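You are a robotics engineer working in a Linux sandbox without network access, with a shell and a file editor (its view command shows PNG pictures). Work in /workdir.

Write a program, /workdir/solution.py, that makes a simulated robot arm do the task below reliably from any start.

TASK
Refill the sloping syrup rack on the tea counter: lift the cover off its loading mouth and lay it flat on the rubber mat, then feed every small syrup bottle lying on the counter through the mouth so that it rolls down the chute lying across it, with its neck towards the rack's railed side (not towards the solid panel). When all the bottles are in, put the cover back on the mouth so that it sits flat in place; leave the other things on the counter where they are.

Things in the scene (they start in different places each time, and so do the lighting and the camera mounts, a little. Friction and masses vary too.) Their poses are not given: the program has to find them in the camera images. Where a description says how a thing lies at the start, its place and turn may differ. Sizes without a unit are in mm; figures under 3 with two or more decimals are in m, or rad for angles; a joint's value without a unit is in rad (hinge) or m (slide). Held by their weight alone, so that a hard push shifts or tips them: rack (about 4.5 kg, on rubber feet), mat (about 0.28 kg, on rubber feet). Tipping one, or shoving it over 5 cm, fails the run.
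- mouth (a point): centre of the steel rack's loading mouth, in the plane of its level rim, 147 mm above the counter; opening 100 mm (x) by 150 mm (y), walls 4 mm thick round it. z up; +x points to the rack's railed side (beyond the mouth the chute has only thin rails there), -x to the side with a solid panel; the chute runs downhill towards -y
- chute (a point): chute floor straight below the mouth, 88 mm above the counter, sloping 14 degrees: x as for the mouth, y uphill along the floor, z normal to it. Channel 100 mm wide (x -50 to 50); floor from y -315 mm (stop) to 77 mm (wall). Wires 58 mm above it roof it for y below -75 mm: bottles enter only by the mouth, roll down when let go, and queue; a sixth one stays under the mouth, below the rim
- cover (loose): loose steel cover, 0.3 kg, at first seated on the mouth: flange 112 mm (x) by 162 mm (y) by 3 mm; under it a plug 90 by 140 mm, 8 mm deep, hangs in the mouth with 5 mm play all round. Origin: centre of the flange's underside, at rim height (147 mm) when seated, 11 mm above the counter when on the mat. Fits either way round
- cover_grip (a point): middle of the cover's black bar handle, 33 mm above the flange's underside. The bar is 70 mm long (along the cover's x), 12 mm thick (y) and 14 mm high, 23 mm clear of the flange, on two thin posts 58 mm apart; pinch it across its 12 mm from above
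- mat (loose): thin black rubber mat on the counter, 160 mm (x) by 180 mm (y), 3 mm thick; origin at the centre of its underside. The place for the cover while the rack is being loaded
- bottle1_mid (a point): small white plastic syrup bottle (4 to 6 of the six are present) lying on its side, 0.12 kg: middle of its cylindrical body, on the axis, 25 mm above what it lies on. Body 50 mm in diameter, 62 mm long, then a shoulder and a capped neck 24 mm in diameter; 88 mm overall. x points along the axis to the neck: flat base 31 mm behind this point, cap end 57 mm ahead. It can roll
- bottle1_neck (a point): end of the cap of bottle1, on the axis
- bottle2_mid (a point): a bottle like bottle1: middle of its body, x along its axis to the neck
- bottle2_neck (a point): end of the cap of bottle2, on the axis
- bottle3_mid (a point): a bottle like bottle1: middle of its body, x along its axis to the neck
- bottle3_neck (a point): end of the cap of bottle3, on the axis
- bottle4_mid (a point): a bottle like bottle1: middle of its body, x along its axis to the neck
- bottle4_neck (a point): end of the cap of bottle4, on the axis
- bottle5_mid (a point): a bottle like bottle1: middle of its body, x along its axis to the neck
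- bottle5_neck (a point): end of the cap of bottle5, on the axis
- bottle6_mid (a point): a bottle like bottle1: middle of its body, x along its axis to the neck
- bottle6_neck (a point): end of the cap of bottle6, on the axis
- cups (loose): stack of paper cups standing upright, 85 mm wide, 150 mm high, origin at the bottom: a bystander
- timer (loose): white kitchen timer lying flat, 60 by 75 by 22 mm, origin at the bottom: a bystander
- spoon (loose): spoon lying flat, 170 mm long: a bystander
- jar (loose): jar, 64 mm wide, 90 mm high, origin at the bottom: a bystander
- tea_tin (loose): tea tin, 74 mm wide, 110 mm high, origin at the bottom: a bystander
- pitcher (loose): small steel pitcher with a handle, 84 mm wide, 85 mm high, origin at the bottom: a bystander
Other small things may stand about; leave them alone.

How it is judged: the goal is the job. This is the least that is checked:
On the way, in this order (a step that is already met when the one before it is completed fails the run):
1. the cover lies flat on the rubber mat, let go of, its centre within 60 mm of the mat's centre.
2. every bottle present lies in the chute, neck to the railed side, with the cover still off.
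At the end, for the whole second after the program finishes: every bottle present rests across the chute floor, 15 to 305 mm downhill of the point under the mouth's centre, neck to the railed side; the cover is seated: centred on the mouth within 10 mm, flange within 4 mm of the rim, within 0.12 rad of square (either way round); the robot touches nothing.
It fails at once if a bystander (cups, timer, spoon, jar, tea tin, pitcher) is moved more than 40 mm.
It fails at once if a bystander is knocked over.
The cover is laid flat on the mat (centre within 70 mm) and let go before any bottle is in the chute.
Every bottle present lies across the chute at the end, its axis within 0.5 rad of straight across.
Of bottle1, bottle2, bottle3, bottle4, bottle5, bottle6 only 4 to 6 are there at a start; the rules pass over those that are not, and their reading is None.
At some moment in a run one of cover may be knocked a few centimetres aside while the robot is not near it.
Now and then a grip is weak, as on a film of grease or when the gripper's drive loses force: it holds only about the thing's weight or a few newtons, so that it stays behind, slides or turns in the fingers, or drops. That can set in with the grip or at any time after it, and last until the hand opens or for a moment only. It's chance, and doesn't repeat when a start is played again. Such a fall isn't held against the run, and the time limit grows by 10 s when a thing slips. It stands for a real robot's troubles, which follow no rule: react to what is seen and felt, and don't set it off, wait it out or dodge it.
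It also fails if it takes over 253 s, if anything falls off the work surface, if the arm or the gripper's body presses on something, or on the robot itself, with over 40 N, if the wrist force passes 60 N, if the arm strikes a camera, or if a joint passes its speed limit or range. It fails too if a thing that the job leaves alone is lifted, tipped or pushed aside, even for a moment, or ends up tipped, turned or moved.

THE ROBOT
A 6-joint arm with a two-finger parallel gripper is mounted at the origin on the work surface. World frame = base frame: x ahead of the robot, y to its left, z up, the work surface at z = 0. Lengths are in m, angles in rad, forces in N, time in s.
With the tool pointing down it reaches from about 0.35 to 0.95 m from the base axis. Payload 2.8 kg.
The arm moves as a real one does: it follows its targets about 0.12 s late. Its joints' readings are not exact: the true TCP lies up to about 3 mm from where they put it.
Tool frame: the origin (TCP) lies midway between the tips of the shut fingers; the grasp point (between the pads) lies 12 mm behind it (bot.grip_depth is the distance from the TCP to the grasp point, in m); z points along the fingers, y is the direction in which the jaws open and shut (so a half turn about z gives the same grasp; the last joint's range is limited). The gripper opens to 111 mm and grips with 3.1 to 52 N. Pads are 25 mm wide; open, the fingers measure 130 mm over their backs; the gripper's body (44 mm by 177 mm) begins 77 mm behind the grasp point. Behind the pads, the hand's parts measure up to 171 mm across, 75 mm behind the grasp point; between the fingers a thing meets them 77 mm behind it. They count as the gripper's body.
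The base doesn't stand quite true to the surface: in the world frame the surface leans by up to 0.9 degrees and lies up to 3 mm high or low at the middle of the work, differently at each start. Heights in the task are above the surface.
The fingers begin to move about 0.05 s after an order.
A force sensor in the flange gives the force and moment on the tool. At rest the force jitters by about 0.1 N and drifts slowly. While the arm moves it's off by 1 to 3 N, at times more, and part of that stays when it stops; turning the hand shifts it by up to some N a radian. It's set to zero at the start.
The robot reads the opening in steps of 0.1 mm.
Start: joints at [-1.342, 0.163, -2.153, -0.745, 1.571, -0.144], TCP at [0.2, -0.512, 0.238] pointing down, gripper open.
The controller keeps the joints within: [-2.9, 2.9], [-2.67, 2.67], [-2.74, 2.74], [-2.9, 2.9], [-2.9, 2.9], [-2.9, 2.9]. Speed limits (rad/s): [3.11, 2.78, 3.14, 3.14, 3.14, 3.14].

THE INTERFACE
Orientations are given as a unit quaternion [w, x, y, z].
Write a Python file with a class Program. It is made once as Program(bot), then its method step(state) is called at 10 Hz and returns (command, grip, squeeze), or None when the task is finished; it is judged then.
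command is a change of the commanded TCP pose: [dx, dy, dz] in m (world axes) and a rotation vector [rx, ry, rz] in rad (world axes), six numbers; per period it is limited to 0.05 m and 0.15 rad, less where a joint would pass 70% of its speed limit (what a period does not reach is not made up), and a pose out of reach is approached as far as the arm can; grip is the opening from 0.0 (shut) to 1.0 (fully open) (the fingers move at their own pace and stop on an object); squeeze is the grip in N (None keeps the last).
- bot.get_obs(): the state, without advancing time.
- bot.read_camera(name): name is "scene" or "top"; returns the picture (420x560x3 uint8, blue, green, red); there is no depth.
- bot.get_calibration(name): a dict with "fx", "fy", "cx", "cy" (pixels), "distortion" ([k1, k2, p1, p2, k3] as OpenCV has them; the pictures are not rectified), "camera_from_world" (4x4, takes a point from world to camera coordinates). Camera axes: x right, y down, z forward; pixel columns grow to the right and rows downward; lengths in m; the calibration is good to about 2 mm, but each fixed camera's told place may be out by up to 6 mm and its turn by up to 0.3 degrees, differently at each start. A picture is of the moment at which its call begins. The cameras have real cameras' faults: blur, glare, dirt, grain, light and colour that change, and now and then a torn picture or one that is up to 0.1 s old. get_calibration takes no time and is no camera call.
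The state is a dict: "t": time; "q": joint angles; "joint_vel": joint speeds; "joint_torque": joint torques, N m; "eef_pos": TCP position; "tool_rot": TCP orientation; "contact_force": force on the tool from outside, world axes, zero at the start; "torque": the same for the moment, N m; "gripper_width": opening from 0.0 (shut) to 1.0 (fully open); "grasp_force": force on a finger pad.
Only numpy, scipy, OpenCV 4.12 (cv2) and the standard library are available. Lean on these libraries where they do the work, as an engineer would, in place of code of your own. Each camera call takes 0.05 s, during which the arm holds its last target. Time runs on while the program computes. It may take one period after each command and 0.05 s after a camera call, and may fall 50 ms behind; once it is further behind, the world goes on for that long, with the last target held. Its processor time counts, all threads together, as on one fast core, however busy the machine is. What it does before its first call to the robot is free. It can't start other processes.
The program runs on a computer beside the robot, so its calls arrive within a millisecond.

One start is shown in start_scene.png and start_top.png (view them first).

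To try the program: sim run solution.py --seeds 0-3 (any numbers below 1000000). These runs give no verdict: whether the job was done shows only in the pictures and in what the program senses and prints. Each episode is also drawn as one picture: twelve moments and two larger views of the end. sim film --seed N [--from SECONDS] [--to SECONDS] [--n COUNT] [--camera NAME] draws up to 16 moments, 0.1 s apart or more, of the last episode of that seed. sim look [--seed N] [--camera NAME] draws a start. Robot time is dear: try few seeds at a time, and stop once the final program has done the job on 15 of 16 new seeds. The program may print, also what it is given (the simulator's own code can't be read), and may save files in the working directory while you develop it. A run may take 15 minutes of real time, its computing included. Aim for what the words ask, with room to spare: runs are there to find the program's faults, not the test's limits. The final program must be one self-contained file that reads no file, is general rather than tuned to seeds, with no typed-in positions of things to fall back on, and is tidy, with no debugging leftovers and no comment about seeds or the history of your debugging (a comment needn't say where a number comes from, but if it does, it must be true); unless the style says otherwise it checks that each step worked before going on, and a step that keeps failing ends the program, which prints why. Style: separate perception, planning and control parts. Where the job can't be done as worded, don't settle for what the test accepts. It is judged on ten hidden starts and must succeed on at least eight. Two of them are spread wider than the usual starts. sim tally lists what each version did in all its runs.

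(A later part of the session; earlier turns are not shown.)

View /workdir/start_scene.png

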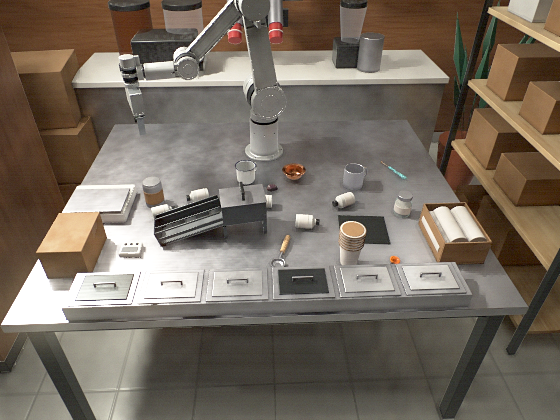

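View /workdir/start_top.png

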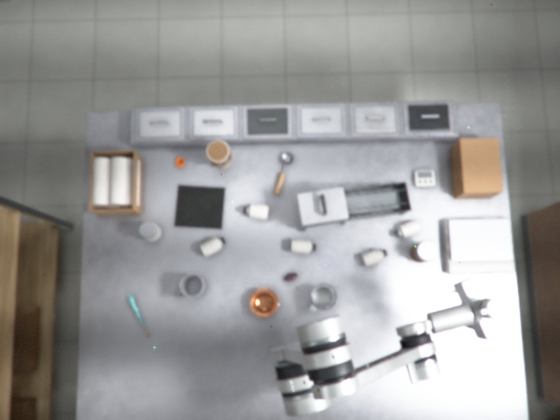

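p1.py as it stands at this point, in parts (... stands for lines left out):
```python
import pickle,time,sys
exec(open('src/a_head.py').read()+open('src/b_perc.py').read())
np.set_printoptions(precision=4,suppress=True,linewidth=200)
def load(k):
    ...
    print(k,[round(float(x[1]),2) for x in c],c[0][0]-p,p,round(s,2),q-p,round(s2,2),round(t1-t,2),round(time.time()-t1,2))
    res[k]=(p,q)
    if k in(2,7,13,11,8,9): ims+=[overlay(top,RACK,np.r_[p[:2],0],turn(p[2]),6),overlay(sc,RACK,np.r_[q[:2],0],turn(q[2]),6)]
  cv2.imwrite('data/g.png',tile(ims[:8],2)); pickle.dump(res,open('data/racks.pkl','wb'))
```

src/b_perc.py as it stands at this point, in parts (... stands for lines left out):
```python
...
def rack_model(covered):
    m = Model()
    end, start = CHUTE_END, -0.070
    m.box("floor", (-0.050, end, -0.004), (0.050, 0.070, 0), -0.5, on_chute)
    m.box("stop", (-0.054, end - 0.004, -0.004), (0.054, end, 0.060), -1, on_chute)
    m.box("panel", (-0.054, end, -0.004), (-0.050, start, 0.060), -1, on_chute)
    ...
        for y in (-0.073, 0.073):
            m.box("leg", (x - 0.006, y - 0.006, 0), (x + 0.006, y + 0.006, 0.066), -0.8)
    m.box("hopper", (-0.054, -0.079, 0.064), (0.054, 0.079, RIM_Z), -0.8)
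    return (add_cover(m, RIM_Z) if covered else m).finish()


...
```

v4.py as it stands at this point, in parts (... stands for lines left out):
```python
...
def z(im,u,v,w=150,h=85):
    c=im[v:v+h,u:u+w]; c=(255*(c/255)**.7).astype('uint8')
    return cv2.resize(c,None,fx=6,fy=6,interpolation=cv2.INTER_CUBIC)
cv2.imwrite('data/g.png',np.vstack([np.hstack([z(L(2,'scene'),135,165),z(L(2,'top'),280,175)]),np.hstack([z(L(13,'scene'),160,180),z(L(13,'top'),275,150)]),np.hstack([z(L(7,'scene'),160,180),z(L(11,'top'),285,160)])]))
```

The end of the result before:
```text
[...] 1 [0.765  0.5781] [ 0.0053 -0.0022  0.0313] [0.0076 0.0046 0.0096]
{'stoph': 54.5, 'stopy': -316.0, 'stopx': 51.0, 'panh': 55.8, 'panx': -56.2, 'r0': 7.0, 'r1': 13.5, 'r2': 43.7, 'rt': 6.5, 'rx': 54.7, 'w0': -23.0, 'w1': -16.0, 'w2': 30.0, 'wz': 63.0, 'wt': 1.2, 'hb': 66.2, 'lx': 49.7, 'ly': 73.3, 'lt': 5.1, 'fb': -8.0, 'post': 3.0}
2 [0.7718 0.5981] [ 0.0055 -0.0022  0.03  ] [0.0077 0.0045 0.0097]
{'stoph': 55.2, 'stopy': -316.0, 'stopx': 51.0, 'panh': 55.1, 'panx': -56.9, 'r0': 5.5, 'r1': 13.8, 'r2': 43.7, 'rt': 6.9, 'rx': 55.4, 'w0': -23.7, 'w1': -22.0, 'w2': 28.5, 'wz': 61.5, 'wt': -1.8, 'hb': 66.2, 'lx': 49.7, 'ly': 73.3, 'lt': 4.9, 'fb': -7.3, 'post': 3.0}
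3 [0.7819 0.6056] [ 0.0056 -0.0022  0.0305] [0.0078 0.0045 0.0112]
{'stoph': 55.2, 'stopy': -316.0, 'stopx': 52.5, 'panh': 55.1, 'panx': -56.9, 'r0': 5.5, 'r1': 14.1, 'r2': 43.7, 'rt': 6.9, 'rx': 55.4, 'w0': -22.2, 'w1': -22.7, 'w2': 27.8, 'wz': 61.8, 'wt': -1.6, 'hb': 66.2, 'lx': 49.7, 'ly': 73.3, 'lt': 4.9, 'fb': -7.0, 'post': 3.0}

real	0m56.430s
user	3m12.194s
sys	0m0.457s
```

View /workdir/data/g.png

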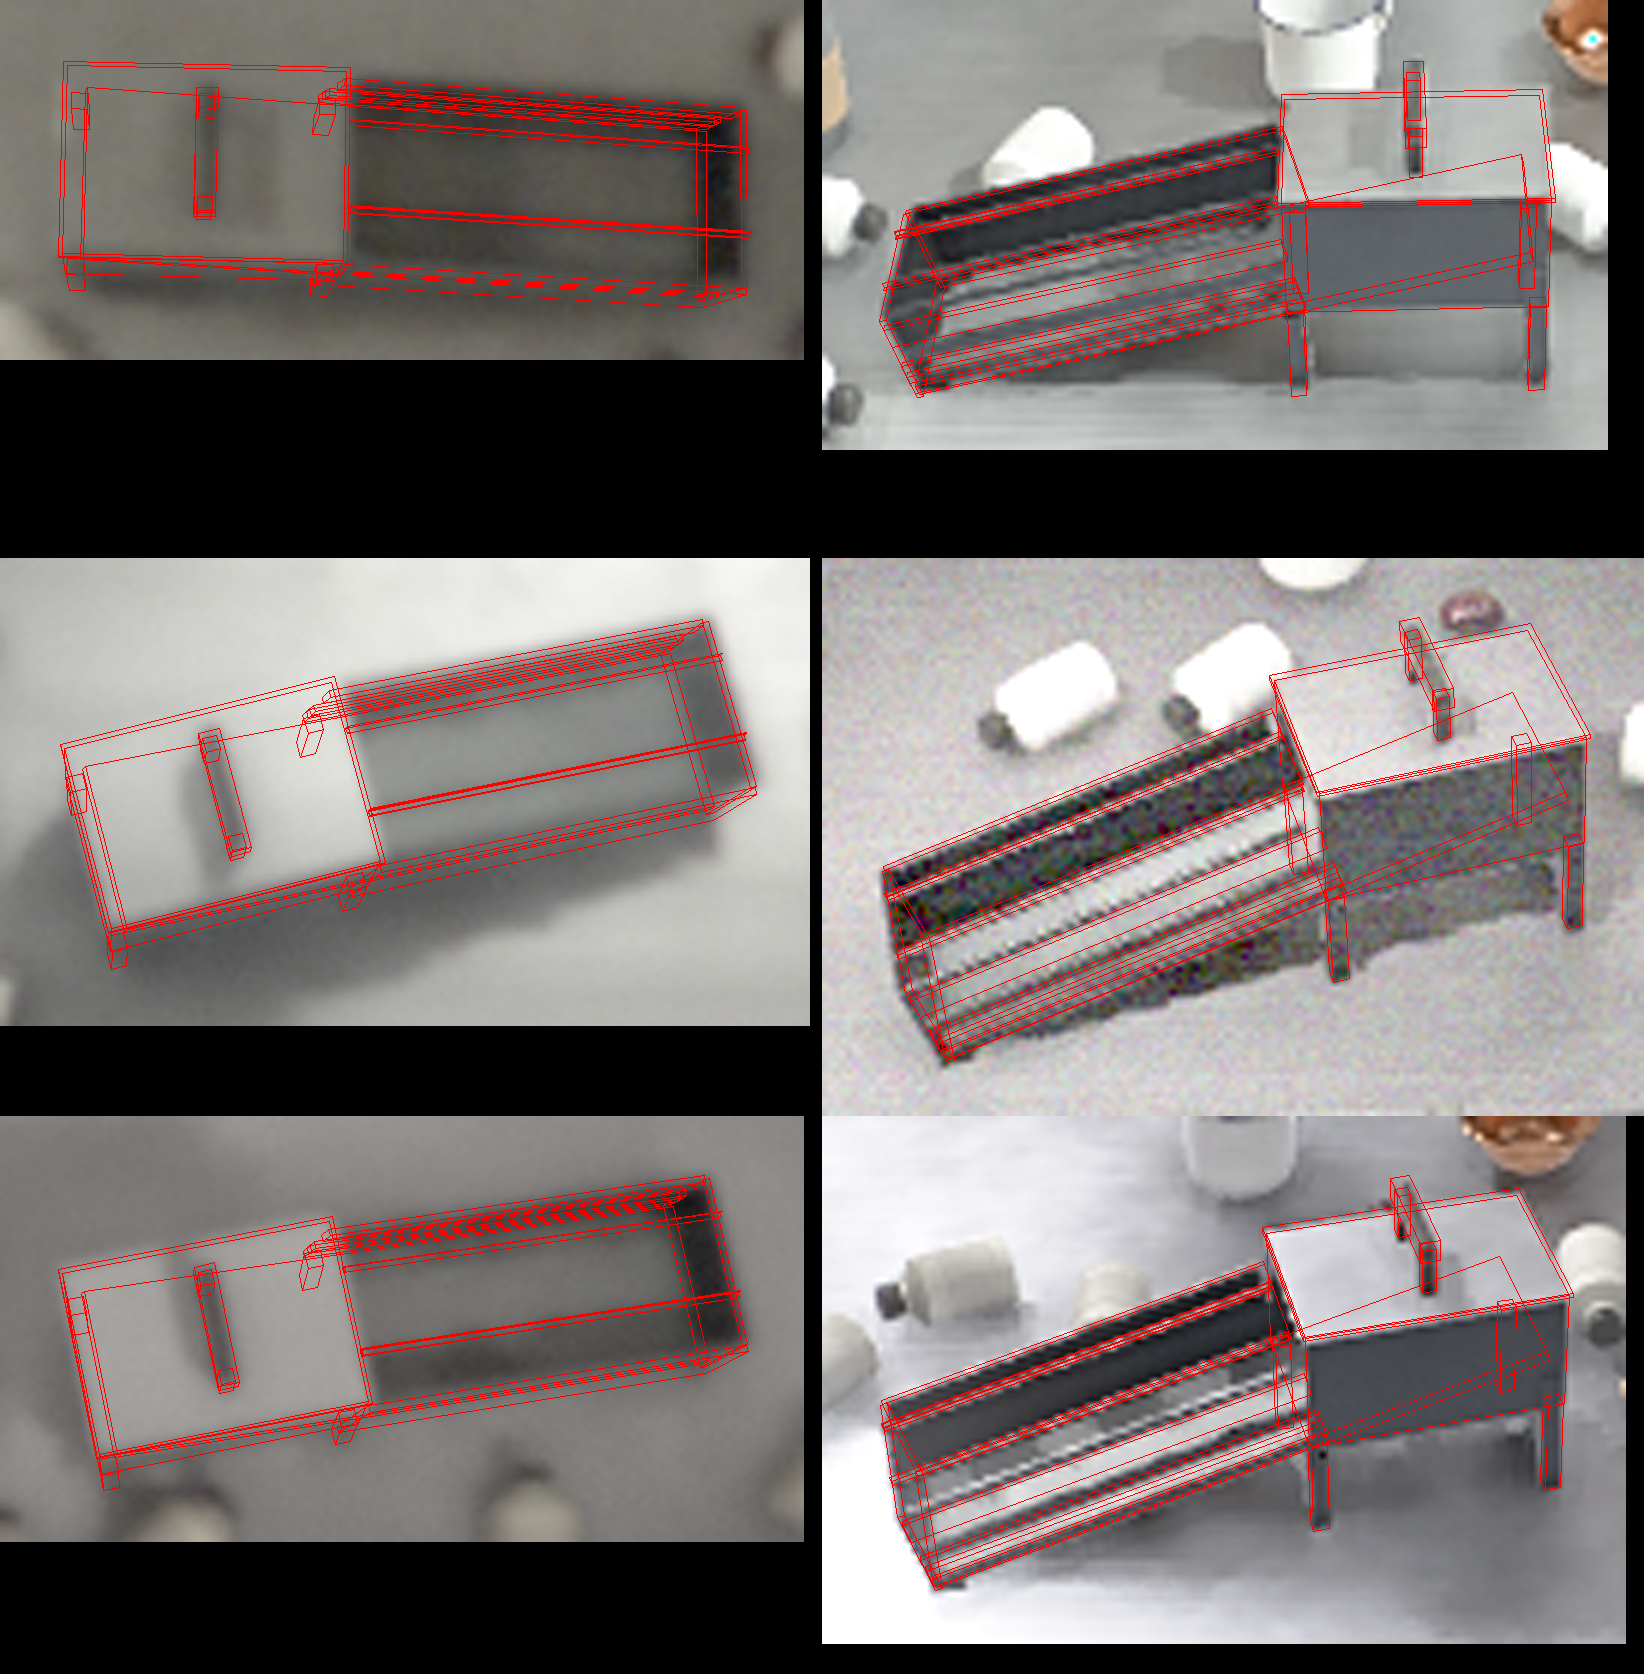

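```bash
cd /workdir; python3 - <<'E'
s=open('src/b_perc.py').read()
a=s.index('    m.box("floor"'); b=s.index('    return (add_cover(m, RIM_Z)')
s=s[:a]+'''    m.box("floor", (-0.050, end, -0.006), (0.050, 0.070, 0), -0.5, on_chute)
    m.box("stop", (-0.053, end - 0.002, -0.006), (0.053, end + 0.002, 0.055), -1, on_chute)
    m.box("panel", (-0.055, end, -0.006), (-0.051, start, 0.055), -1, on_chute)
    for low, high in ((0, 0.020), (0.038, 0.050)):
        m.box("rail", (0.051, end, low), (0.055, start, high), -1, on_chute)
    for x in (-0.025, 0.025):
        m.box("wire", (x - 0.0015, end, 0.059), (x + 0.0015, start, 0.062), -1, on_chute)
    for x in (-0.050, 0.050):
        for y in (-0.073, 0.073):
            m.box("leg", (x - 0.005, y - 0.005, 0), (x + 0.005, y + 0.005, 0.066), -0.8)
    m.box("hopper", (-0.054, -0.079, 0.066), (0.054, 0.079, RIM_Z), -0.8)
'''+s[b:]
open('src/b_perc.py','w').write(s)
E
cat > p3.py <<'E'
from p1 import *
R=pickle.load(open('data/racks.pkl','rb'));ims=[]
for k in range(16):
    top,sc=load(k)
    p,s=fit_planar(top,RACK,R[k][0],0); q,s2=fit_planar(sc,RACK,R[k][1],0)
    c=search(top,MAT,0,np.arange(0,np.pi,.1),(.3,-.55,.85,.55),3,cell=.008,coarse=.03)
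    m,s3=fit_planar(top,MAT,c[0][0],0); m2,s4=fit_planar(sc,MAT,m,0)
    print(k,p,q-p,round(s,2),round(s2,2),'mat',[round(float(x[1]),2) for x in c],m,m2-m,round(s3,2),round(s4,2))
    sc.position[:2]-=(q-p)[:2]
    t=time.time()
    c=search(top,BOTTLE,.025,np.arange(-np.pi,np.pi,np.pi/12),(.25,-.55,.85,.55),10,coarse=.012);t1=time.time()
    hid=sc.silhouette(RACK,np.r_[p[:2],0],turn(q[2]),(0,0,560,420))
    im=cv2.resize(top.colour.astype('uint8'),None,fx=2,fy=2,interpolation=cv2.INTER_CUBIC)
    for i,(b,v) in enumerate(c):
        b1,s1=fit_planar(top,BOTTLE,b,.025); b2,s2=fit_planar(sc,BOTTLE,b1,.025,hid)
        M=Match(top,BOTTLE,np.r_[b1[:2],.025],turn(b1[2]));M.score(np.r_[b1[:2],.025],turn(b1[2]))
        if i<8: print('    %d %.2f top %.2f sc %.2f'%(i,v,s1,s2),b1,b1-b,b2-b1,M.mix.round())
        u=top.project(np.array([np.r_[b1[:2],.025],np.r_[b1[:2],.025]+heading(b1[2])*.057]))*2+.5
        cv2.line(im,tuple(u[0].astype(int)),tuple(u[1].astype(int)),(0,0,255)); cv2.putText(im,str(i),tuple(u[0].astype(int)+10),0,.5,(0,255,0))
    print('  time',t1-t,time.time()-t1); ims.append(im[280:680,280:920])
cv2.imwrite('data/g.png',tile(ims[:15],3))
E
time OMP_NUM_THREADS=1 python3 p3.py
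```

View /workdir/data/g.png

```text
0 [ 0.6372 -0.0049 -0.0522] [-0.007   0.001   0.0484] 0.8 0.67 mat [0.81, 0.47, 0.47] [0.5719 0.3736 2.846 ] [-0.0157  0.0057  0.0002] 0.87 0.49
    0 0.82 top 0.86 sc 0.85 [ 0.5049 -0.4023 -0.6166] [ 0.0029 -0.0003 -0.093 ] [0.0018 0.0006 0.0052] [-38. -19. -56.  16.  73.]
    1 0.77 top 0.88 sc 0.62 [ 0.5223  0.197  -1.3481] [ 0.0043 -0.001  -0.0391] [-0.0061  0.0025  0.0775] [-10. -24.  -1. -18.  75.]
    2 0.77 top 0.92 sc 0.00 [ 0.5419 -0.0478  1.7763] [-0.0001 -0.0018 -0.0563] [0. 0. 0.] [-26. -17.  47.  17.  89.]
    3 0.72 top 0.66 sc 0.76 [ 0.3085  0.3069 -0.347 ] [-0.0015 -0.0031  0.1766] [-0.0117  0.0062  0.022 ] [-38. -23. -16.  11.  86.]
    4 0.70 top 0.60 sc 0.18 [ 0.378   0.014  -3.1409] [-0.     -0.      0.0007] [0. 0. 0.] [-47.   2.   4.  -2.   3.]
    5 0.67 top 0.55 sc 0.19 [ 0.3632 -0.0212  2.3794] [0.0012 0.0008 0.0232] [-0.0044  0.0065 -0.0534] [-50.   4. -16.  -0.  -2.]
    6 0.67 top 0.55 sc 0.57 [ 0.7052  0.0388 -1.7143] [-0.0048  0.0008  0.1183] [ 0.0047 -0.0031  0.7743] [-37.   4.   7.   1.  -1.]
    7 0.66 top 0.44 sc 0.32 [ 0.697  -0.0546 -1.6762] [-0.005   0.0074  0.1564] [-0.0096  0.003   0.1   ] [-38.  22.  18.   7.  -5.]
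  time 0.04333162307739258 0.4635965824127197
1 [0.6822 0.0927 0.1576] [0.0113 0.0028 0.0287] 0.6 0.57 mat [0.88, 0.55, 0.5] [0.5005 0.358  0.2089] [0.0105 0.0009 0.0128] 0.9 0.18
    0 0.81 top 0.88 sc 0.92 [ 0.4022 -0.4338  1.5643] [ 0.0002  0.0002 -0.0065] [-0.0009  0.0011 -0.047 ] [-33.  11.  26.  -7.  50.]
    1 0.77 top 0.79 sc 0.75 [ 0.4833 -0.0027 -1.5342] [ 0.0013 -0.0007  0.0366] [-0.004  -0.0009  0.0312] [-25.   8. -18.   3.  60.]
    2 0.77 top 0.93 sc 0.88 [ 0.4709 -0.3087  0.9515] [ 0.0009 -0.0027 -0.0957] [-0.0022  0.0015 -0.0253] [-32.   1.  39.  13.  59.]
    3 0.75 top 0.76 sc 0.75 [0.4809 0.2023 0.3532] [-0.0011  0.0003  0.0914] [-0.0024 -0.0014 -0.0276] [-56. -13.  -4.  -1.  71.]
    4 0.75 top 0.90 sc 0.79 [ 0.4477 -0.1102 -0.7127] [-0.0023 -0.0002  0.0727] [-0.0024 -0.0015 -0.0162] [-29.  18.  -1.  27.  57.]
    5 0.73 top 0.79 sc 0.78 [ 0.4112  0.1326 -0.9277] [ 0.0012 -0.0014  0.1195] [-0.0023 -0.0029  0.0381] [-33.  21. -22.  27.  51.]
    6 0.73 top 0.59 sc 0.20 [ 0.3936 -0.3339 -1.4314] [-0.0044  0.0001  0.1394] [ 0.0126 -0.0004  0.0657] [-58.   1.  -3.   4.   8.]
    7 0.70 top 0.52 sc 0.19 [ 0.7783 -0.259   1.5911] [-0.0077 -0.005  -0.2415] [ 0.0014 -0.0018  0.0968] [-19.  14.  10. -13.  13.]
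  time 0.04125857353210449 0.46755433082580566
2 [ 0.5223 -0.0158 -0.0257] [-0.0001  0.0006  0.0476] 0.7 0.51 mat [0.81, 0.6, 0.57] [0.5835 0.4224 2.7778] [-0.0156  0.005   0.0066] 0.84 0.74
    0 0.78 top 0.90 sc 0.86 [ 0.4222 -0.4195  1.3068] [ 0.0002 -0.0015 -0.0022] [-0.0004  0.0026  0.0009] [-20.   1.  38.   2.  54.]
    1 0.78 top 0.92 sc 0.79 [ 0.5991 -0.4063  1.2914] [ 0.0011 -0.0043 -0.0176] [-0.0024  0.0032 -0.0153] [-27.   5.  32.  12.  51.]
    2 0.75 top 0.84 sc 0.63 [ 0.4264  0.0967 -2.461 ] [ 0.0044 -0.0013 -0.1048] [-0.001   0.0081  0.0184] [-21. -20.  48.  -9.  90.]
    3 0.75 top 0.80 sc 0.83 [0.476  0.2026 0.3906] [ 0.002  -0.0034  0.1288] [-0.0147  0.0057 -0.03  ] [-41.  -1. -22.  21.  67.]
    4 0.72 top 0.90 sc 0.80 [ 0.3726 -0.2725 -0.447 ] [-0.0014 -0.0025  0.0766] [-0.0014  0.0044  0.0563] [-18.  12. -12.  25.  54.]
    5 0.72 top 0.50 sc 0.27 [ 0.5736  0.2161 -3.232 ] [-0.0004 -0.0059 -0.0904] [-0.0076 -0.0005 -0.0536] [-51. -25.  21. -14.  18.]
    6 0.68 top 0.50 sc 0.33 [ 0.5782  0.0272 -1.6479] [-0.0078  0.0012  0.1847] [-0.0056  0.0032  0.0982] [-29.   3.  -3.   4.  -4.]
    7 0.68 top 0.63 sc 0.30 [ 0.5716  0.2355 -2.878 ] [ 0.0136 -0.0225 -0.5218] [-0.0082  0.     -0.0644] [-49.   5.   2.   4.  -4.]
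  time 0.04317951202392578 0.4930994510650635
3 [0.5221 0.1308 0.2798] [ 0.0209 -0.0103  0.0281] 0.77 0.64 mat [0.92, 0.49, 0.41] [0.5638 0.3859 3.0613] [-0.0033  0.0047 -0.0361] 0.96 0.11
    0 0.83 top 0.89 sc 0.86 [ 0.4812 -0.4301 -1.223 ] [ 0.0072  0.0039 -0.1758] [-0.0072  0.0018  0.0503] [-35.  -3. -41. -14.  65.]
    1 0.81 top 0.87 sc 0.77 [ 0.5199 -0.2918 -1.033 ] [ 0.0059  0.0022 -0.2476] [-0.0073  0.0016  0.0018] [-36. -16. -60. -22.  79.]
    2 0.76 top 0.84 sc 0.58 [0.3564 0.2569 1.6866] [ 0.0024 -0.0011  0.1158] [-0.0002 -0.0007  0.1065] [-44.   1.  -3.   7. 106.]
    3 0.70 top 0.41 sc 0.00 [ 0.4897 -0.0134  1.6967] [-0.0083  0.0006 -0.1359] [0. 0. 0.] [-43.  14. -55. -19.   6.]
    4 0.69 top 0.66 sc 0.68 [ 0.5053  0.1992 -2.8442] [-0.0007  0.0012  0.0356] [ 0.0084  0.0018 -0.5722] [-38.  -8.  18.   3.  12.]
    5 0.68 top 0.56 sc 0.46 [ 0.368  -0.0051  2.4771] [0.002  0.0049 0.121 ] [ 0.0079 -0.0073 -0.1318] [-64.  12. -16.  -6.  -6.]
    6 0.68 top 0.62 sc 0.49 [ 0.3322 -0.025   1.6195] [0.0022 0.001  0.0487] [ 0.0206 -0.0014  0.3206] [-60.   0.  -5.  -0.  -0.]
    7 0.67 top 0.74 sc 0.00 [ 0.4262  0.0432 -0.1548] [0.0002 0.0012 0.107 ] [0. 0. 0.] [-15.   2. -32.  -8.  87.]
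  time 0.04364204406738281 0.4975109100341797
4 [0.6967 0.1129 0.0438] [ 0.0039 -0.0045  0.0442] 0.83 0.58 mat [0.92, 0.51, 0.45] [0.4681 0.4661 2.983 ] [-0.0109 -0.0015  0.0125] 0.9 0.88
    0 0.83 top 0.91 sc 0.74 [ 0.3963 -0.3544  1.7053] [ 0.0063 -0.0004  0.1345] [-0.0001 -0.0046 -0.0001] [-46.  -2.  30.   1.  75.]
    1 0.78 top 0.92 sc 0.84 [ 0.489  -0.3961 -1.7269] [ 0.007   0.0019 -0.1561] [ 0.0043 -0.0015  0.0163] [-28.  20. -51. -19.  60.]
    2 0.77 top 0.88 sc 0.81 [ 0.4646  0.0772 -1.5266] [ 0.0066  0.0032 -0.2176] [-0.0098 -0.0015  0.0907] [-23.   4. -16. -19.  87.]
    3 0.77 top 0.88 sc 0.84 [ 0.4114 -0.2083 -1.1076] [ 0.0054  0.0017 -0.0604] [-0.0055 -0.004   0.0706] [-30.  19. -56.  -8.  70.]
    4 0.70 top 0.59 sc 0.31 [ 0.3722 -0.0091  2.6572] [0.0022 0.0009 0.0392] [0.0102 0.0165 0.0913] [-41.   2.   2.   1.   2.]
    5 0.70 top 0.55 sc 0.20 [ 0.3654 -0.2598 -1.0913] [-0.0006 -0.0018 -0.0441] [ 0.0251  0.0009 -0.3696] [-69.   8.  -9.  10.   4.]
    6 0.68 top 0.56 sc 0.13 [ 0.367   0.0346 -2.6319] [-0.007   0.0086  0.2479] [-0.0001 -0.0027  0.1124] [-43.  -1. -39.   5.   1.]
    7 0.68 top 0.46 sc 0.44 [ 0.7627  0.0746 -1.5628] [-0.0113  0.0086  0.2698] [0.0082 0.0014 0.0511] [-40.  23.  34.  13.  -1.]
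  time 0.04303741455078125 0.5936970710754395
5 [0.6891 0.0681 0.0799] [ 0.0004 -0.0044  0.0273] 0.89 0.76 mat [0.88, 0.48, 0.48] [0.4954 0.4222 0.554 ] [-0.0045  0.0009 -0.0003] 0.94 0.88
    0 0.89 top 0.90 sc 0.58 [ 0.579  -0.2669  1.3585] [ 0.005  -0.0009  0.0495] [0.0088 0.0008 0.2586] [-36. -12.  -3.  25.  62.]
    1 0.85 top 0.81 sc 0.28 [ 0.4311 -0.3288 -0.3647] [ 0.0051  0.0012 -0.1029] [-0.      0.0063 -0.0456] [-44. -28. -70.  -7.  67.]
    2 0.85 top 0.87 sc 0.75 [ 0.4624 -0.1343 -0.1703] [ 0.0044 -0.0043  0.0915] [-0.0044  0.0027  0.0389] [-47. -12. -46.   2.  47.]
    3 0.84 top 0.87 sc 0.00 [ 0.5101  0.034  -0.2557] [ 0.0041 -0.      0.0061] [0. 0. 0.] [-40.  -9. -59.  -9.  70.]
    4 0.82 top 0.88 sc 0.67 [ 0.4781 -0.4337  0.0878] [ 0.0001  0.0043 -0.174 ] [-0.0033  0.0016  0.0017] [-37.   0. -35.   4.  43.]
    5 0.77 top 0.85 sc 0.39 [0.3676 0.3428 1.4979] [ 0.0096 -0.0032  0.1889] [-0.0018 -0.0001  0.1292] [-36.  10. -21.  30.  75.]
    6 0.73 top 0.68 sc 0.28 [ 0.5553 -0.1627  2.7294] [0.0013 0.0033 0.1114] [ 0.0062 -0.0089 -0.1078] [-50.   6.  -7.   3.  -5.]
    7 0.73 top 0.72 sc 0.43 [ 0.5596 -0.141  -3.1255] [ 0.0016 -0.011  -0.2457] [ 0.0087 -0.0022 -0.0511] [-51.   2.  -7.  -2.  -3.]
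  time 0.04407691955566406 0.5735018253326416
6 [0.607  0.0162 0.039 ] [-0.0045  0.0054  0.0206] 0.72 0.4 mat [0.88, 0.61, 0.58] [0.5946 0.3501 3.0427] [ 0.0005 -0.0039  0.0193] 0.89 0.03
    0 0.80 top 0.85 sc 0.87 [0.423  0.1095 0.3792] [-0.003   0.0035 -0.1444] [-0.0148  0.0057 -0.001 ] [-56.  -9.   6. -16.  72.]
    1 0.79 top 0.81 sc 0.96 [ 0.3735 -0.3422 -2.3532] [ 0.0035 -0.0002  0.003 ] [-0.007  -0.0001  0.0686] [-23.  -7. -10.  -4.  76.]
    2 0.78 top 0.82 sc 0.94 [0.4186 0.2731 1.9313] [-0.0034 -0.0009 -0.1631] [-0.0181  0.0039 -0.0779] [-39.   5. -17. -25.  58.]
    3 0.77 top 0.86 sc 0.00 [ 0.4715 -0.0819  1.7933] [-0.0025 -0.0039 -0.0393] [0. 0. 0.] [-16. -32.  31.   1. 113.]
    4 0.75 top 0.87 sc 0.93 [ 0.4287 -0.1872 -1.0332] [-0.0013 -0.0012  0.014 ] [-0.0076  0.0023  0.0235] [-27.   4.   1.  23.  74.]
    5 0.74 top 0.89 sc 0.93 [ 0.4788 -0.4396 -0.8701] [-0.0032 -0.0016  0.1771] [-0.0049  0.0007 -0.0198] [-24.  14.   8.  26.  62.]
    6 0.71 top 0.59 sc 0.26 [ 0.7693  0.4802 -1.5887] [-0.0087  0.0022  0.2439] [-0.0023  0.0037  0.0781] [-69.  50. -42.  39. -16.]
    7 0.70 top 0.63 sc 0.30 [ 0.5141  0.1539 -2.6143] [ 0.0001 -0.0001  0.0037] [-0.0138  0.0058  0.0001] [-65. -10.   8.   7.  14.]
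  time 0.042934417724609375 0.5004708766937256
7 [ 0.6181  0.0105 -0.0256] [ 0.0006 -0.005   0.017 ] 0.88 0.7 mat [0.9, 0.48, 0.45] [0.4708 0.2875 0.0069] [-0.0065 -0.0015 -0.0012] 0.9 0.52
    0 0.86 top 0.92 sc 0.70 [ 0.5441 -0.4124  1.8176] [ 0.0021  0.0016 -0.015 ] [-0.0002 -0.0037  0.0589] [-30.  -5.   7.   2.  61.]
    1 0.86 top 0.87 sc 0.54 [ 0.4488 -0.2522  0.4508] [ 0.0028  0.0018 -0.0728] [-0.0075 -0.002  -0.0521] [-40. -23. -22.  20.  75.]
    2 0.79 top 0.86 sc 0.85 [0.4856 0.0896 1.7834] [ 0.0076 -0.0004  0.2126] [-0.0073 -0.0007  0.0768] [-35.  -6.   1.  32.  68.]
    3 0.79 top 0.86 sc 0.54 [ 0.4063 -0.1077 -1.3383] [ 0.0083  0.0023 -0.2911] [-0.0029  0.0003 -0.1707] [-43.  -6. -15. -43.  81.]
    4 0.69 top 0.50 sc 0.00 [ 0.5268 -0.1945 -2.3616] [ 0.0008 -0.0005 -0.0054] [0. 0. 0.] [-47.   3.  -5.   0.   3.]
    5 0.68 top 0.55 sc 0.69 [ 0.6254  0.0803 -3.1005] [0.0034 0.0023 0.0411] [-0.0028 -0.0062 -0.1732] [-22. -13.  23.   6.  18.]
    6 0.68 top 0.45 sc 0.29 [ 0.6723 -0.0382 -1.5167] [-0.0017  0.0038  0.0541] [-0.0006  0.0001 -0.0147] [-35.  21.   9.   4.  -3.]
    7 0.68 top 0.47 sc 0.40 [ 0.5349 -0.3135 -1.6082] [ 0.0049  0.0005 -0.0374] [-0.0125 -0.0051  0.1869] [-41.   2.  -5.   6.   5.]
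  time 0.04443979263305664 0.5180275440216064
8 [0.5625 0.0333 0.2191] [0.012  0.0011 0.0158] 0.84 0.68 mat [0.9, 0.48, 0.47] [0.5287 0.4588 2.9785] [ 0.0159 -0.0003  0.0003] 0.94 0.95
    0 0.87 top 0.87 sc 0.77 [ 0.4105 -0.2671 -1.1386] [ 0.0045  0.0029 -0.0914] [ 0.0048  0.0031 -0.1695] [-33.  -9.  -0. -21.  42.]
    1 0.81 top 0.83 sc 0.61 [ 0.5031 -0.3522 -0.5799] [ 0.0011  0.0018 -0.0563] [-0.0022  0.0053 -0.0432] [-38.  -0. -22.   1.  49.]
    2 0.77 top 0.85 sc 0.79 [0.4202 0.1574 0.0528] [ 0.0022  0.0074 -0.209 ] [ 0.0007  0.0007 -0.0106] [-32.   7. -27. -12.  40.]
    3 0.76 top 0.84 sc 0.64 [0.4982 0.2695 0.3686] [ 0.0002  0.0035 -0.155 ] [ 0.0001  0.0001 -0.0539] [-34.  -3. -38.  -3.  60.]
    4 0.75 top 0.79 sc 0.77 [ 0.4531 -0.1685  0.0626] [-0.0009  0.0015 -0.1992] [0.003  0.0003 0.0532] [-28.   4. -13.  11.  42.]
    5 0.71 top 0.84 sc 0.00 [ 0.4425  0.0573 -0.7042] [ 0.0045  0.0033 -0.1806] [0. 0. 0.] [-20.  10.  -5. -13.  58.]
    6 0.69 top 0.52 sc 0.00 [ 0.5522 -0.0348 -1.3362] [ 0.0022 -0.0048 -0.0272] [0. 0. 0.] [-25. -46. -57.   2.  70.]
    7 0.69 top 0.60 sc 0.40 [ 0.7128 -0.2473 -2.7648] [-0.0092 -0.0013  0.115 ] [-0.0129 -0.0113  0.0288] [-46.   0. -74.   4.   5.]
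  time 0.04477524757385254 0.5299155712127686
9 [0.6526 0.0554 0.2231] [-0.003  -0.0004  0.032 ] 0.8 0.59 mat [0.9, 0.46, 0.45] [0.5614 0.4194 2.9891] [-0.0042  0.0013  0.0003] 0.92 0.62
    0 0.83 top 0.87 sc 0.86 [ 0.4902 -0.429   1.1496] [ 0.0042 -0.003   0.1024] [-0.0049  0.0004 -0.0151] [-53.  16.  16.  16.  74.]
    1 0.77 top 0.83 sc 0.61 [0.4915 0.2377 2.1884] [ 0.0055 -0.0003  0.094 ] [-0.0092 -0.0017 -0.0461] [-70.  17.  12.  16.  67.]
    2 0.73 top 0.86 sc 0.00 [ 0.5523 -0.0709 -1.9571] [ 0.0063 -0.0009 -0.1245] [0. 0. 0.] [-29.  38. -33.  -9.  66.]
    3 0.72 top 0.61 sc 0.26 [ 0.3839  0.0233 -3.0477] [ 0.0019 -0.0107 -0.1679] [-0.0032  0.0045 -0.1477] [-66.   5.  -1.  -6.   3.]
    4 0.71 top 0.83 sc 0.00 [0.4816 0.0918 0.274 ] [ 0.0036 -0.0022  0.274 ] [0. 0. 0.] [-39.  28. -19.   6.  78.]
    5 0.70 top 0.61 sc 0.33 [0.3835 0.0096 2.9606] [0.0015 0.0036 0.0809] [ 0.0123  0.0117 -0.01  ] [-66.   7.  -1.  -2.  -4.]
    6 0.69 top 0.62 sc 0.45 [ 0.5236 -0.3344 -1.8368] [ 0.0016 -0.0004 -0.0042] [-0.0037  0.0002  0.0099] [-82.   3.  -1.  -1.  -1.]
    7 0.69 top 0.51 sc 0.52 [ 0.6376  0.1062 -3.1393] [-0.0044 -0.0118 -0.2595] [-0.0002  0.0162 -0.2266] [-55.   4. -61.  -4.   8.]
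  time 0.04720020294189453 0.5776026248931885
10 [ 0.6856 -0.1155  0.0027] [ 0.0143 -0.0001  0.0355] 0.83 0.43 mat [0.92, 0.51, 0.49] [0.5374 0.3075 3.0011] [0.007  0.0028 0.0073] 0.92 0.58
    0 0.90 top 0.89 sc 0.84 [ 0.4919 -0.331   1.5375] [-0.0021 -0.001  -0.0333] [-0.0029  0.0003  0.0179] [-55. -36.  33.   6. 113.]
    1 0.89 top 0.88 sc 0.59 [ 0.4038 -0.3812  1.6905] [0.0058 0.0008 0.1197] [-0.005   0.0002  0.0421] [-59. -29.  33.   2.  88.]
    2 0.81 top 0.86 sc 0.86 [ 0.464  -0.1564 -1.914 ] [ 0.006  -0.0024 -0.0814] [-0.0051  0.0026  0.0782] [-43.   9. -36. -39.  66.]
    3 0.80 top 0.91 sc 0.81 [ 0.5104 -0.0037  1.5586] [ 0.0004 -0.0017 -0.0122] [-0.0055  0.0016  0.0196] [-40. -14.  44.  11. 122.]
    4 0.76 top 0.79 sc 0.09 [ 0.3899 -0.2816 -1.4184] [ 0.0039  0.0004 -0.1094] [-0.0013 -0.0006 -0.0013] [-81.  -0.  -3.  -1.   0.]
    5 0.71 top 0.61 sc 0.31 [0.3732 0.0063 2.8246] [-0.0008 -0.0037 -0.0552] [0.0097 0.0177 0.1392] [-59.   5.  -8.  -3.  -2.]
    6 0.70 top 0.57 sc 0.30 [ 0.4812 -0.231  -1.3441] [-0.0128 -0.001   0.2267] [-0.0002 -0.0024 -0.0801] [-74. -15.  25.   4.  19.]
    7 0.69 top 0.51 sc 0.26 [ 0.4331 -0.2511  1.2713] [ 0.0191 -0.0091  0.4859] [ 0.0202 -0.0038  0.3942] [-57.   1.  -8.   3.   1.]
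  time 0.05160093307495117 0.6221508979797363
11 [ 0.581  -0.036  -0.0402] [ 0.0102 -0.0062  0.0198] 0.82 0.77 mat [0.95, 0.51, 0.49] [0.6291 0.3218 3.0912] [ 0.0079 -0.0055 -0.0134] 0.88 0.3
    0 0.84 top 0.86 sc 0.68 [0.4329 0.085  0.1618] [ 0.0029 -0.005   0.1618] [-0.0049  0.0045 -0.0623] [-58.  -2. -21.  19.  51.]
    1 0.79 top 0.81 sc 0.51 [ 0.4336 -0.4749  1.0554] [ 0.0036 -0.0009  0.0082] [-0.0047 -0.003   0.0308] [-38. -24.  -8.  35.  99.]
    2 0.76 top 0.80 sc 0.00 [ 0.4571 -0.106   0.3857] [ 0.0031 -0.004   0.1239] [0. 0. 0.] [-28.   2. -36.  23.  60.]
    3 0.71 top 0.62 sc 0.32 [ 0.6411  0.007  -1.6393] [-0.0049  0.001   0.1933] [-0.      0.      0.0001] [-58.  44. -29.  16.  11.]
    4 0.70 top 0.68 sc 0.44 [ 0.3557 -0.4244  0.8138] [ 0.0017 -0.0024  0.0284] [-0.0061 -0.0041  0.0577] [-37.  13. -17.  10.  61.]
    5 0.70 top 0.53 sc 0.00 [ 0.5585 -0.0968 -1.5787] [ 0.0005 -0.0068 -0.0079] [0. 0. 0.] [-25. -47. -70. -10.  91.]
    6 0.70 top 0.63 sc 0.19 [0.5314 0.0868 3.0339] [0.0014 0.0048 0.1541] [-0.0095 -0.0029 -0.0261] [-62.   5.   0.   8.   1.]
    7 0.69 top 0.81 sc 0.78 [ 0.3326  0.3093 -1.0009] [ 0.0066  0.0033 -0.2155] [-0.0013 -0.0001 -0.0446] [-29.  14.   2. -25.  75.]
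  time 0.051779985427856445 0.4958348274230957
12 [ 0.6906 -0.0571  0.0218] [ 0.0093 -0.0088  0.0054] 0.78 0.58 mat [0.88, 0.43, 0.43] [0.6397 0.2909 3.0702] [ 0.009  -0.0107 -0.0016] 0.89 0.85
    0 0.84 top 0.90 sc 0.77 [ 0.4059  0.2489 -1.2675] [-0.0001 -0.0011  0.0414] [-0.0027 -0.003   0.0753] [-59. -33.  38. -23. 100.]
    1 0.82 top 0.81 sc 0.59 [0.4688 0.0377 0.6481] [-0.0052  0.0077 -0.1373] [-0.0005 -0.0021  0.0215] [-47.   6. -23. -45.  57.]
    2 0.76 top 0.67 sc 0.89 [ 0.4918 -0.1106  0.822 ] [ 0.0018 -0.0006  0.0366] [-0.0064 -0.002  -0.0813] [-54. -22. -12. -17.  83.]
    3 0.71 top 0.55 sc 0.00 [ 0.5629 -0.0418 -2.3915] [ 0.0049 -0.0038 -0.0353] [0. 0. 0.] [-59.  -1.   5.  -1.  10.]
    4 0.69 top 0.62 sc 0.51 [0.4347 0.1534 1.8623] [0.0127 0.0034 0.2915] [ 0.0046 -0.0025  0.0193] [-77.   3.   3.  -3.  -0.]
    5 0.69 top 0.46 sc 0.37 [ 0.3685  0.0643 -2.7739] [ 0.0025 -0.0057 -0.1559] [ 0.0111 -0.0153  0.1926] [-56.   6.  -6.   1.   0.]
    6 0.69 top 0.75 sc 0.52 [ 0.754   0.4836 -1.3343] [ 0.004  -0.0024 -0.0253] [ 0.0209 -0.0033 -0.1398] [-45.   1. -25.   3.  -0.]
    7 0.68 top 0.80 sc 0.73 [ 0.5021 -0.3998 -0.2368] [-0.0039  0.0342 -0.7604] [-0.008  -0.0023  0.0177] [-110.  -62.   -7.    5.   82.]
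  time 0.04384326934814453 0.5520410537719727
13 [0.6024 0.0038 0.2577] [ 0.0032 -0.0013  0.0228] 0.77 0.62 mat [0.92, 0.68, 0.62] [0.547  0.3519 2.6288] [ 0.003  -0.0008 -0.0028] 0.94 0.19
    0 0.81 top 0.74 sc 0.82 [ 0.426  -0.246  -0.7854] [0. 0. 0.] [-0.0051 -0.0004  0.0303] [-67. -16.  -5.  19.  66.]
    1 0.80 top 0.79 sc 0.86 [ 0.4144 -0.1266 -0.7646] [ 0.0004 -0.0006  0.0208] [-0.0065 -0.0027  0.0603] [-60.  -9.  -5. -11.  67.]
    2 0.79 top 0.79 sc 0.47 [ 0.4812 -0.2023  2.224 ] [0.0072 0.0037 0.1296] [-0.0004  0.002   0.0593] [-66.   7.   1.   7.   0.]
    3 0.76 top 0.79 sc 0.62 [ 0.4856 -0.3269  2.0458] [0.0076 0.0031 0.2132] [-0.002   0.0037  0.0151] [-67.   1.   7.   3.   2.]
    4 0.73 top 0.81 sc 0.55 [ 0.3371  0.3439 -3.0362] [0.0031 0.0019 0.1054] [-0.0104  0.0025 -0.0248] [-30.  -2.  29.  15.  80.]
    5 0.73 top 0.82 sc 0.83 [0.5015 0.1617 1.3255] [-0.0005 -0.0003  0.0165] [-0.0076  0.0007 -0.0157] [-32.  22. -28. -13.  55.]
    6 0.65 top 0.50 sc 0.63 [ 0.3635  0.0345 -3.2404] [-0.0065 -0.0035 -0.0988] [ 0.0087 -0.0026  0.3173] [-41.  -2. -48.  -7.   3.]
    7 0.65 top 0.49 sc 0.18 [ 0.3707 -0.2976  0.9151] [-0.0073  0.0044 -0.1321] [ 0.0133  0.0045 -0.469 ] [-34.  -1.  11.  -2.   5.]
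  time 0.041405439376831055 0.5102198123931885
14 [0.6611 0.1437 0.0379] [-0.0023 -0.0067  0.0258] 0.74 0.6 mat [0.9, 0.54, 0.48] [0.5402 0.3612 0.2364] [-0.0063 -0.0054  0.0098] 0.91 0.27
    0 0.86 top 0.84 sc 0.64 [ 0.4824 -0.0355 -0.4847] [ 0.0004 -0.0015  0.0389] [-0.0069  0.0036 -0.0458] [-35.  -9. -21.  11.  54.]
    1 0.82 top 0.85 sc 0.81 [ 0.4684 -0.2297  0.3673] [ 0.0024 -0.0037  0.1055] [-0.0076  0.0056 -0.01  ] [-25.  -9.   2.  18.  56.]
    2 0.81 top 0.86 sc 0.84 [ 0.5004 -0.3094  0.1359] [ 0.0024 -0.0074  0.1359] [-0.0053  0.0071 -0.0054] [-29.  -8.  -8.  30.  49.]
    3 0.81 top 0.87 sc 0.81 [ 0.5107 -0.3964  0.4281] [ 0.0047 -0.0064  0.1663] [-0.0065  0.0042 -0.0069] [-29. -12.  -1.  19.  56.]
    4 0.72 top 0.63 sc 0.86 [ 0.3819  0.2187 -0.0951] [-0.0001 -0.0113  0.1667] [-0.004   0.0135 -0.1239] [-47. -15. -14.  34.  26.]
    5 0.70 top 0.50 sc 0.00 [ 0.6662  0.2145 -3.0558] [ 0.0042 -0.0035 -0.176 ] [-0.0252 -0.0051 -0.0974] [-37.  -1.   7.   3.  10.]
    6 0.70 top 0.59 sc 0.00 [ 0.5682 -0.086   2.5669] [-0.0018  0.     -0.0511] [0. 0. 0.] [-38.   2.   4.  -1.   2.]
    7 0.67 top 0.52 sc 0.35 [0.7215 0.1978 1.4959] [-0.0085 -0.0042 -0.0749] [-0.0091 -0.0064  0.1852] [-20.  28.  -0. -14. -11.]
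  time 0.055390119552612305 0.5953423976898193
15 [ 0.6637  0.0273 -0.0355] [0.0079 0.0019 0.0354] 0.73 0.56 mat [0.87, 0.58, 0.54] [0.5026 0.4041 0.3389] [0.0052 0.0041 0.0087] 0.95 0.77
    0 0.83 top 0.85 sc 0.86 [ 0.3297  0.318  -0.7499] [-0.0003  0.      0.0355] [-0.0047  0.0029  0.0192] [-39. -27.  21. -18.  67.]
    1 0.77 top 0.71 sc 0.76 [0.522  0.1246 0.8669] [-0.008   0.0066 -0.1803] [-0.0008  0.0004 -0.0275] [-39. -20.  -8. -29.  54.]
    2 0.73 top 0.72 sc 0.00 [0.4932 0.0013 1.8642] [-0.0088 -0.0007 -0.2302] [0. 0. 0.] [-52. -52. -16. -27.  64.]
    3 0.70 top 0.54 sc 0.29 [0.3947 0.2427 2.1778] [-0.0073 -0.0033 -0.1784] [0.0003 0.0068 0.1028] [-51.  -7. -13. -18.  14.]
    4 0.69 top 0.59 sc 0.50 [ 0.3619  0.0265 -3.3682] [-0.0081 -0.0075 -0.2266] [ 0.0178 -0.0017 -0.0221] [-57.  -5. -55.  -8.   6.]
    5 0.68 top 0.70 sc 0.95 [ 0.4365 -0.1111  0.4559] [-0.0055  0.0109 -0.3295] [ 0.0085 -0.0044  0.1498] [-61. -35.  -6. -38.  41.]
    6 0.68 top 0.55 sc 0.07 [0.734  0.3879 1.0239] [ 0.     -0.0021 -0.0233] [-0.007  -0.0051 -0.2077] [-29.  -4.  -2.   1.   5.]
    7 0.67 top 0.53 sc 0.15 [ 0.7841  0.4758 -2.032 ] [-0.0019  0.0018  0.0624] [ 0.0062 -0.0058  0.2774] [-28.   6. -10.   4.   4.]
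  time 0.04319143295288086 0.5818538665771484

real	0m18.237s
user	0m17.970s
sys	0m0.212s
```

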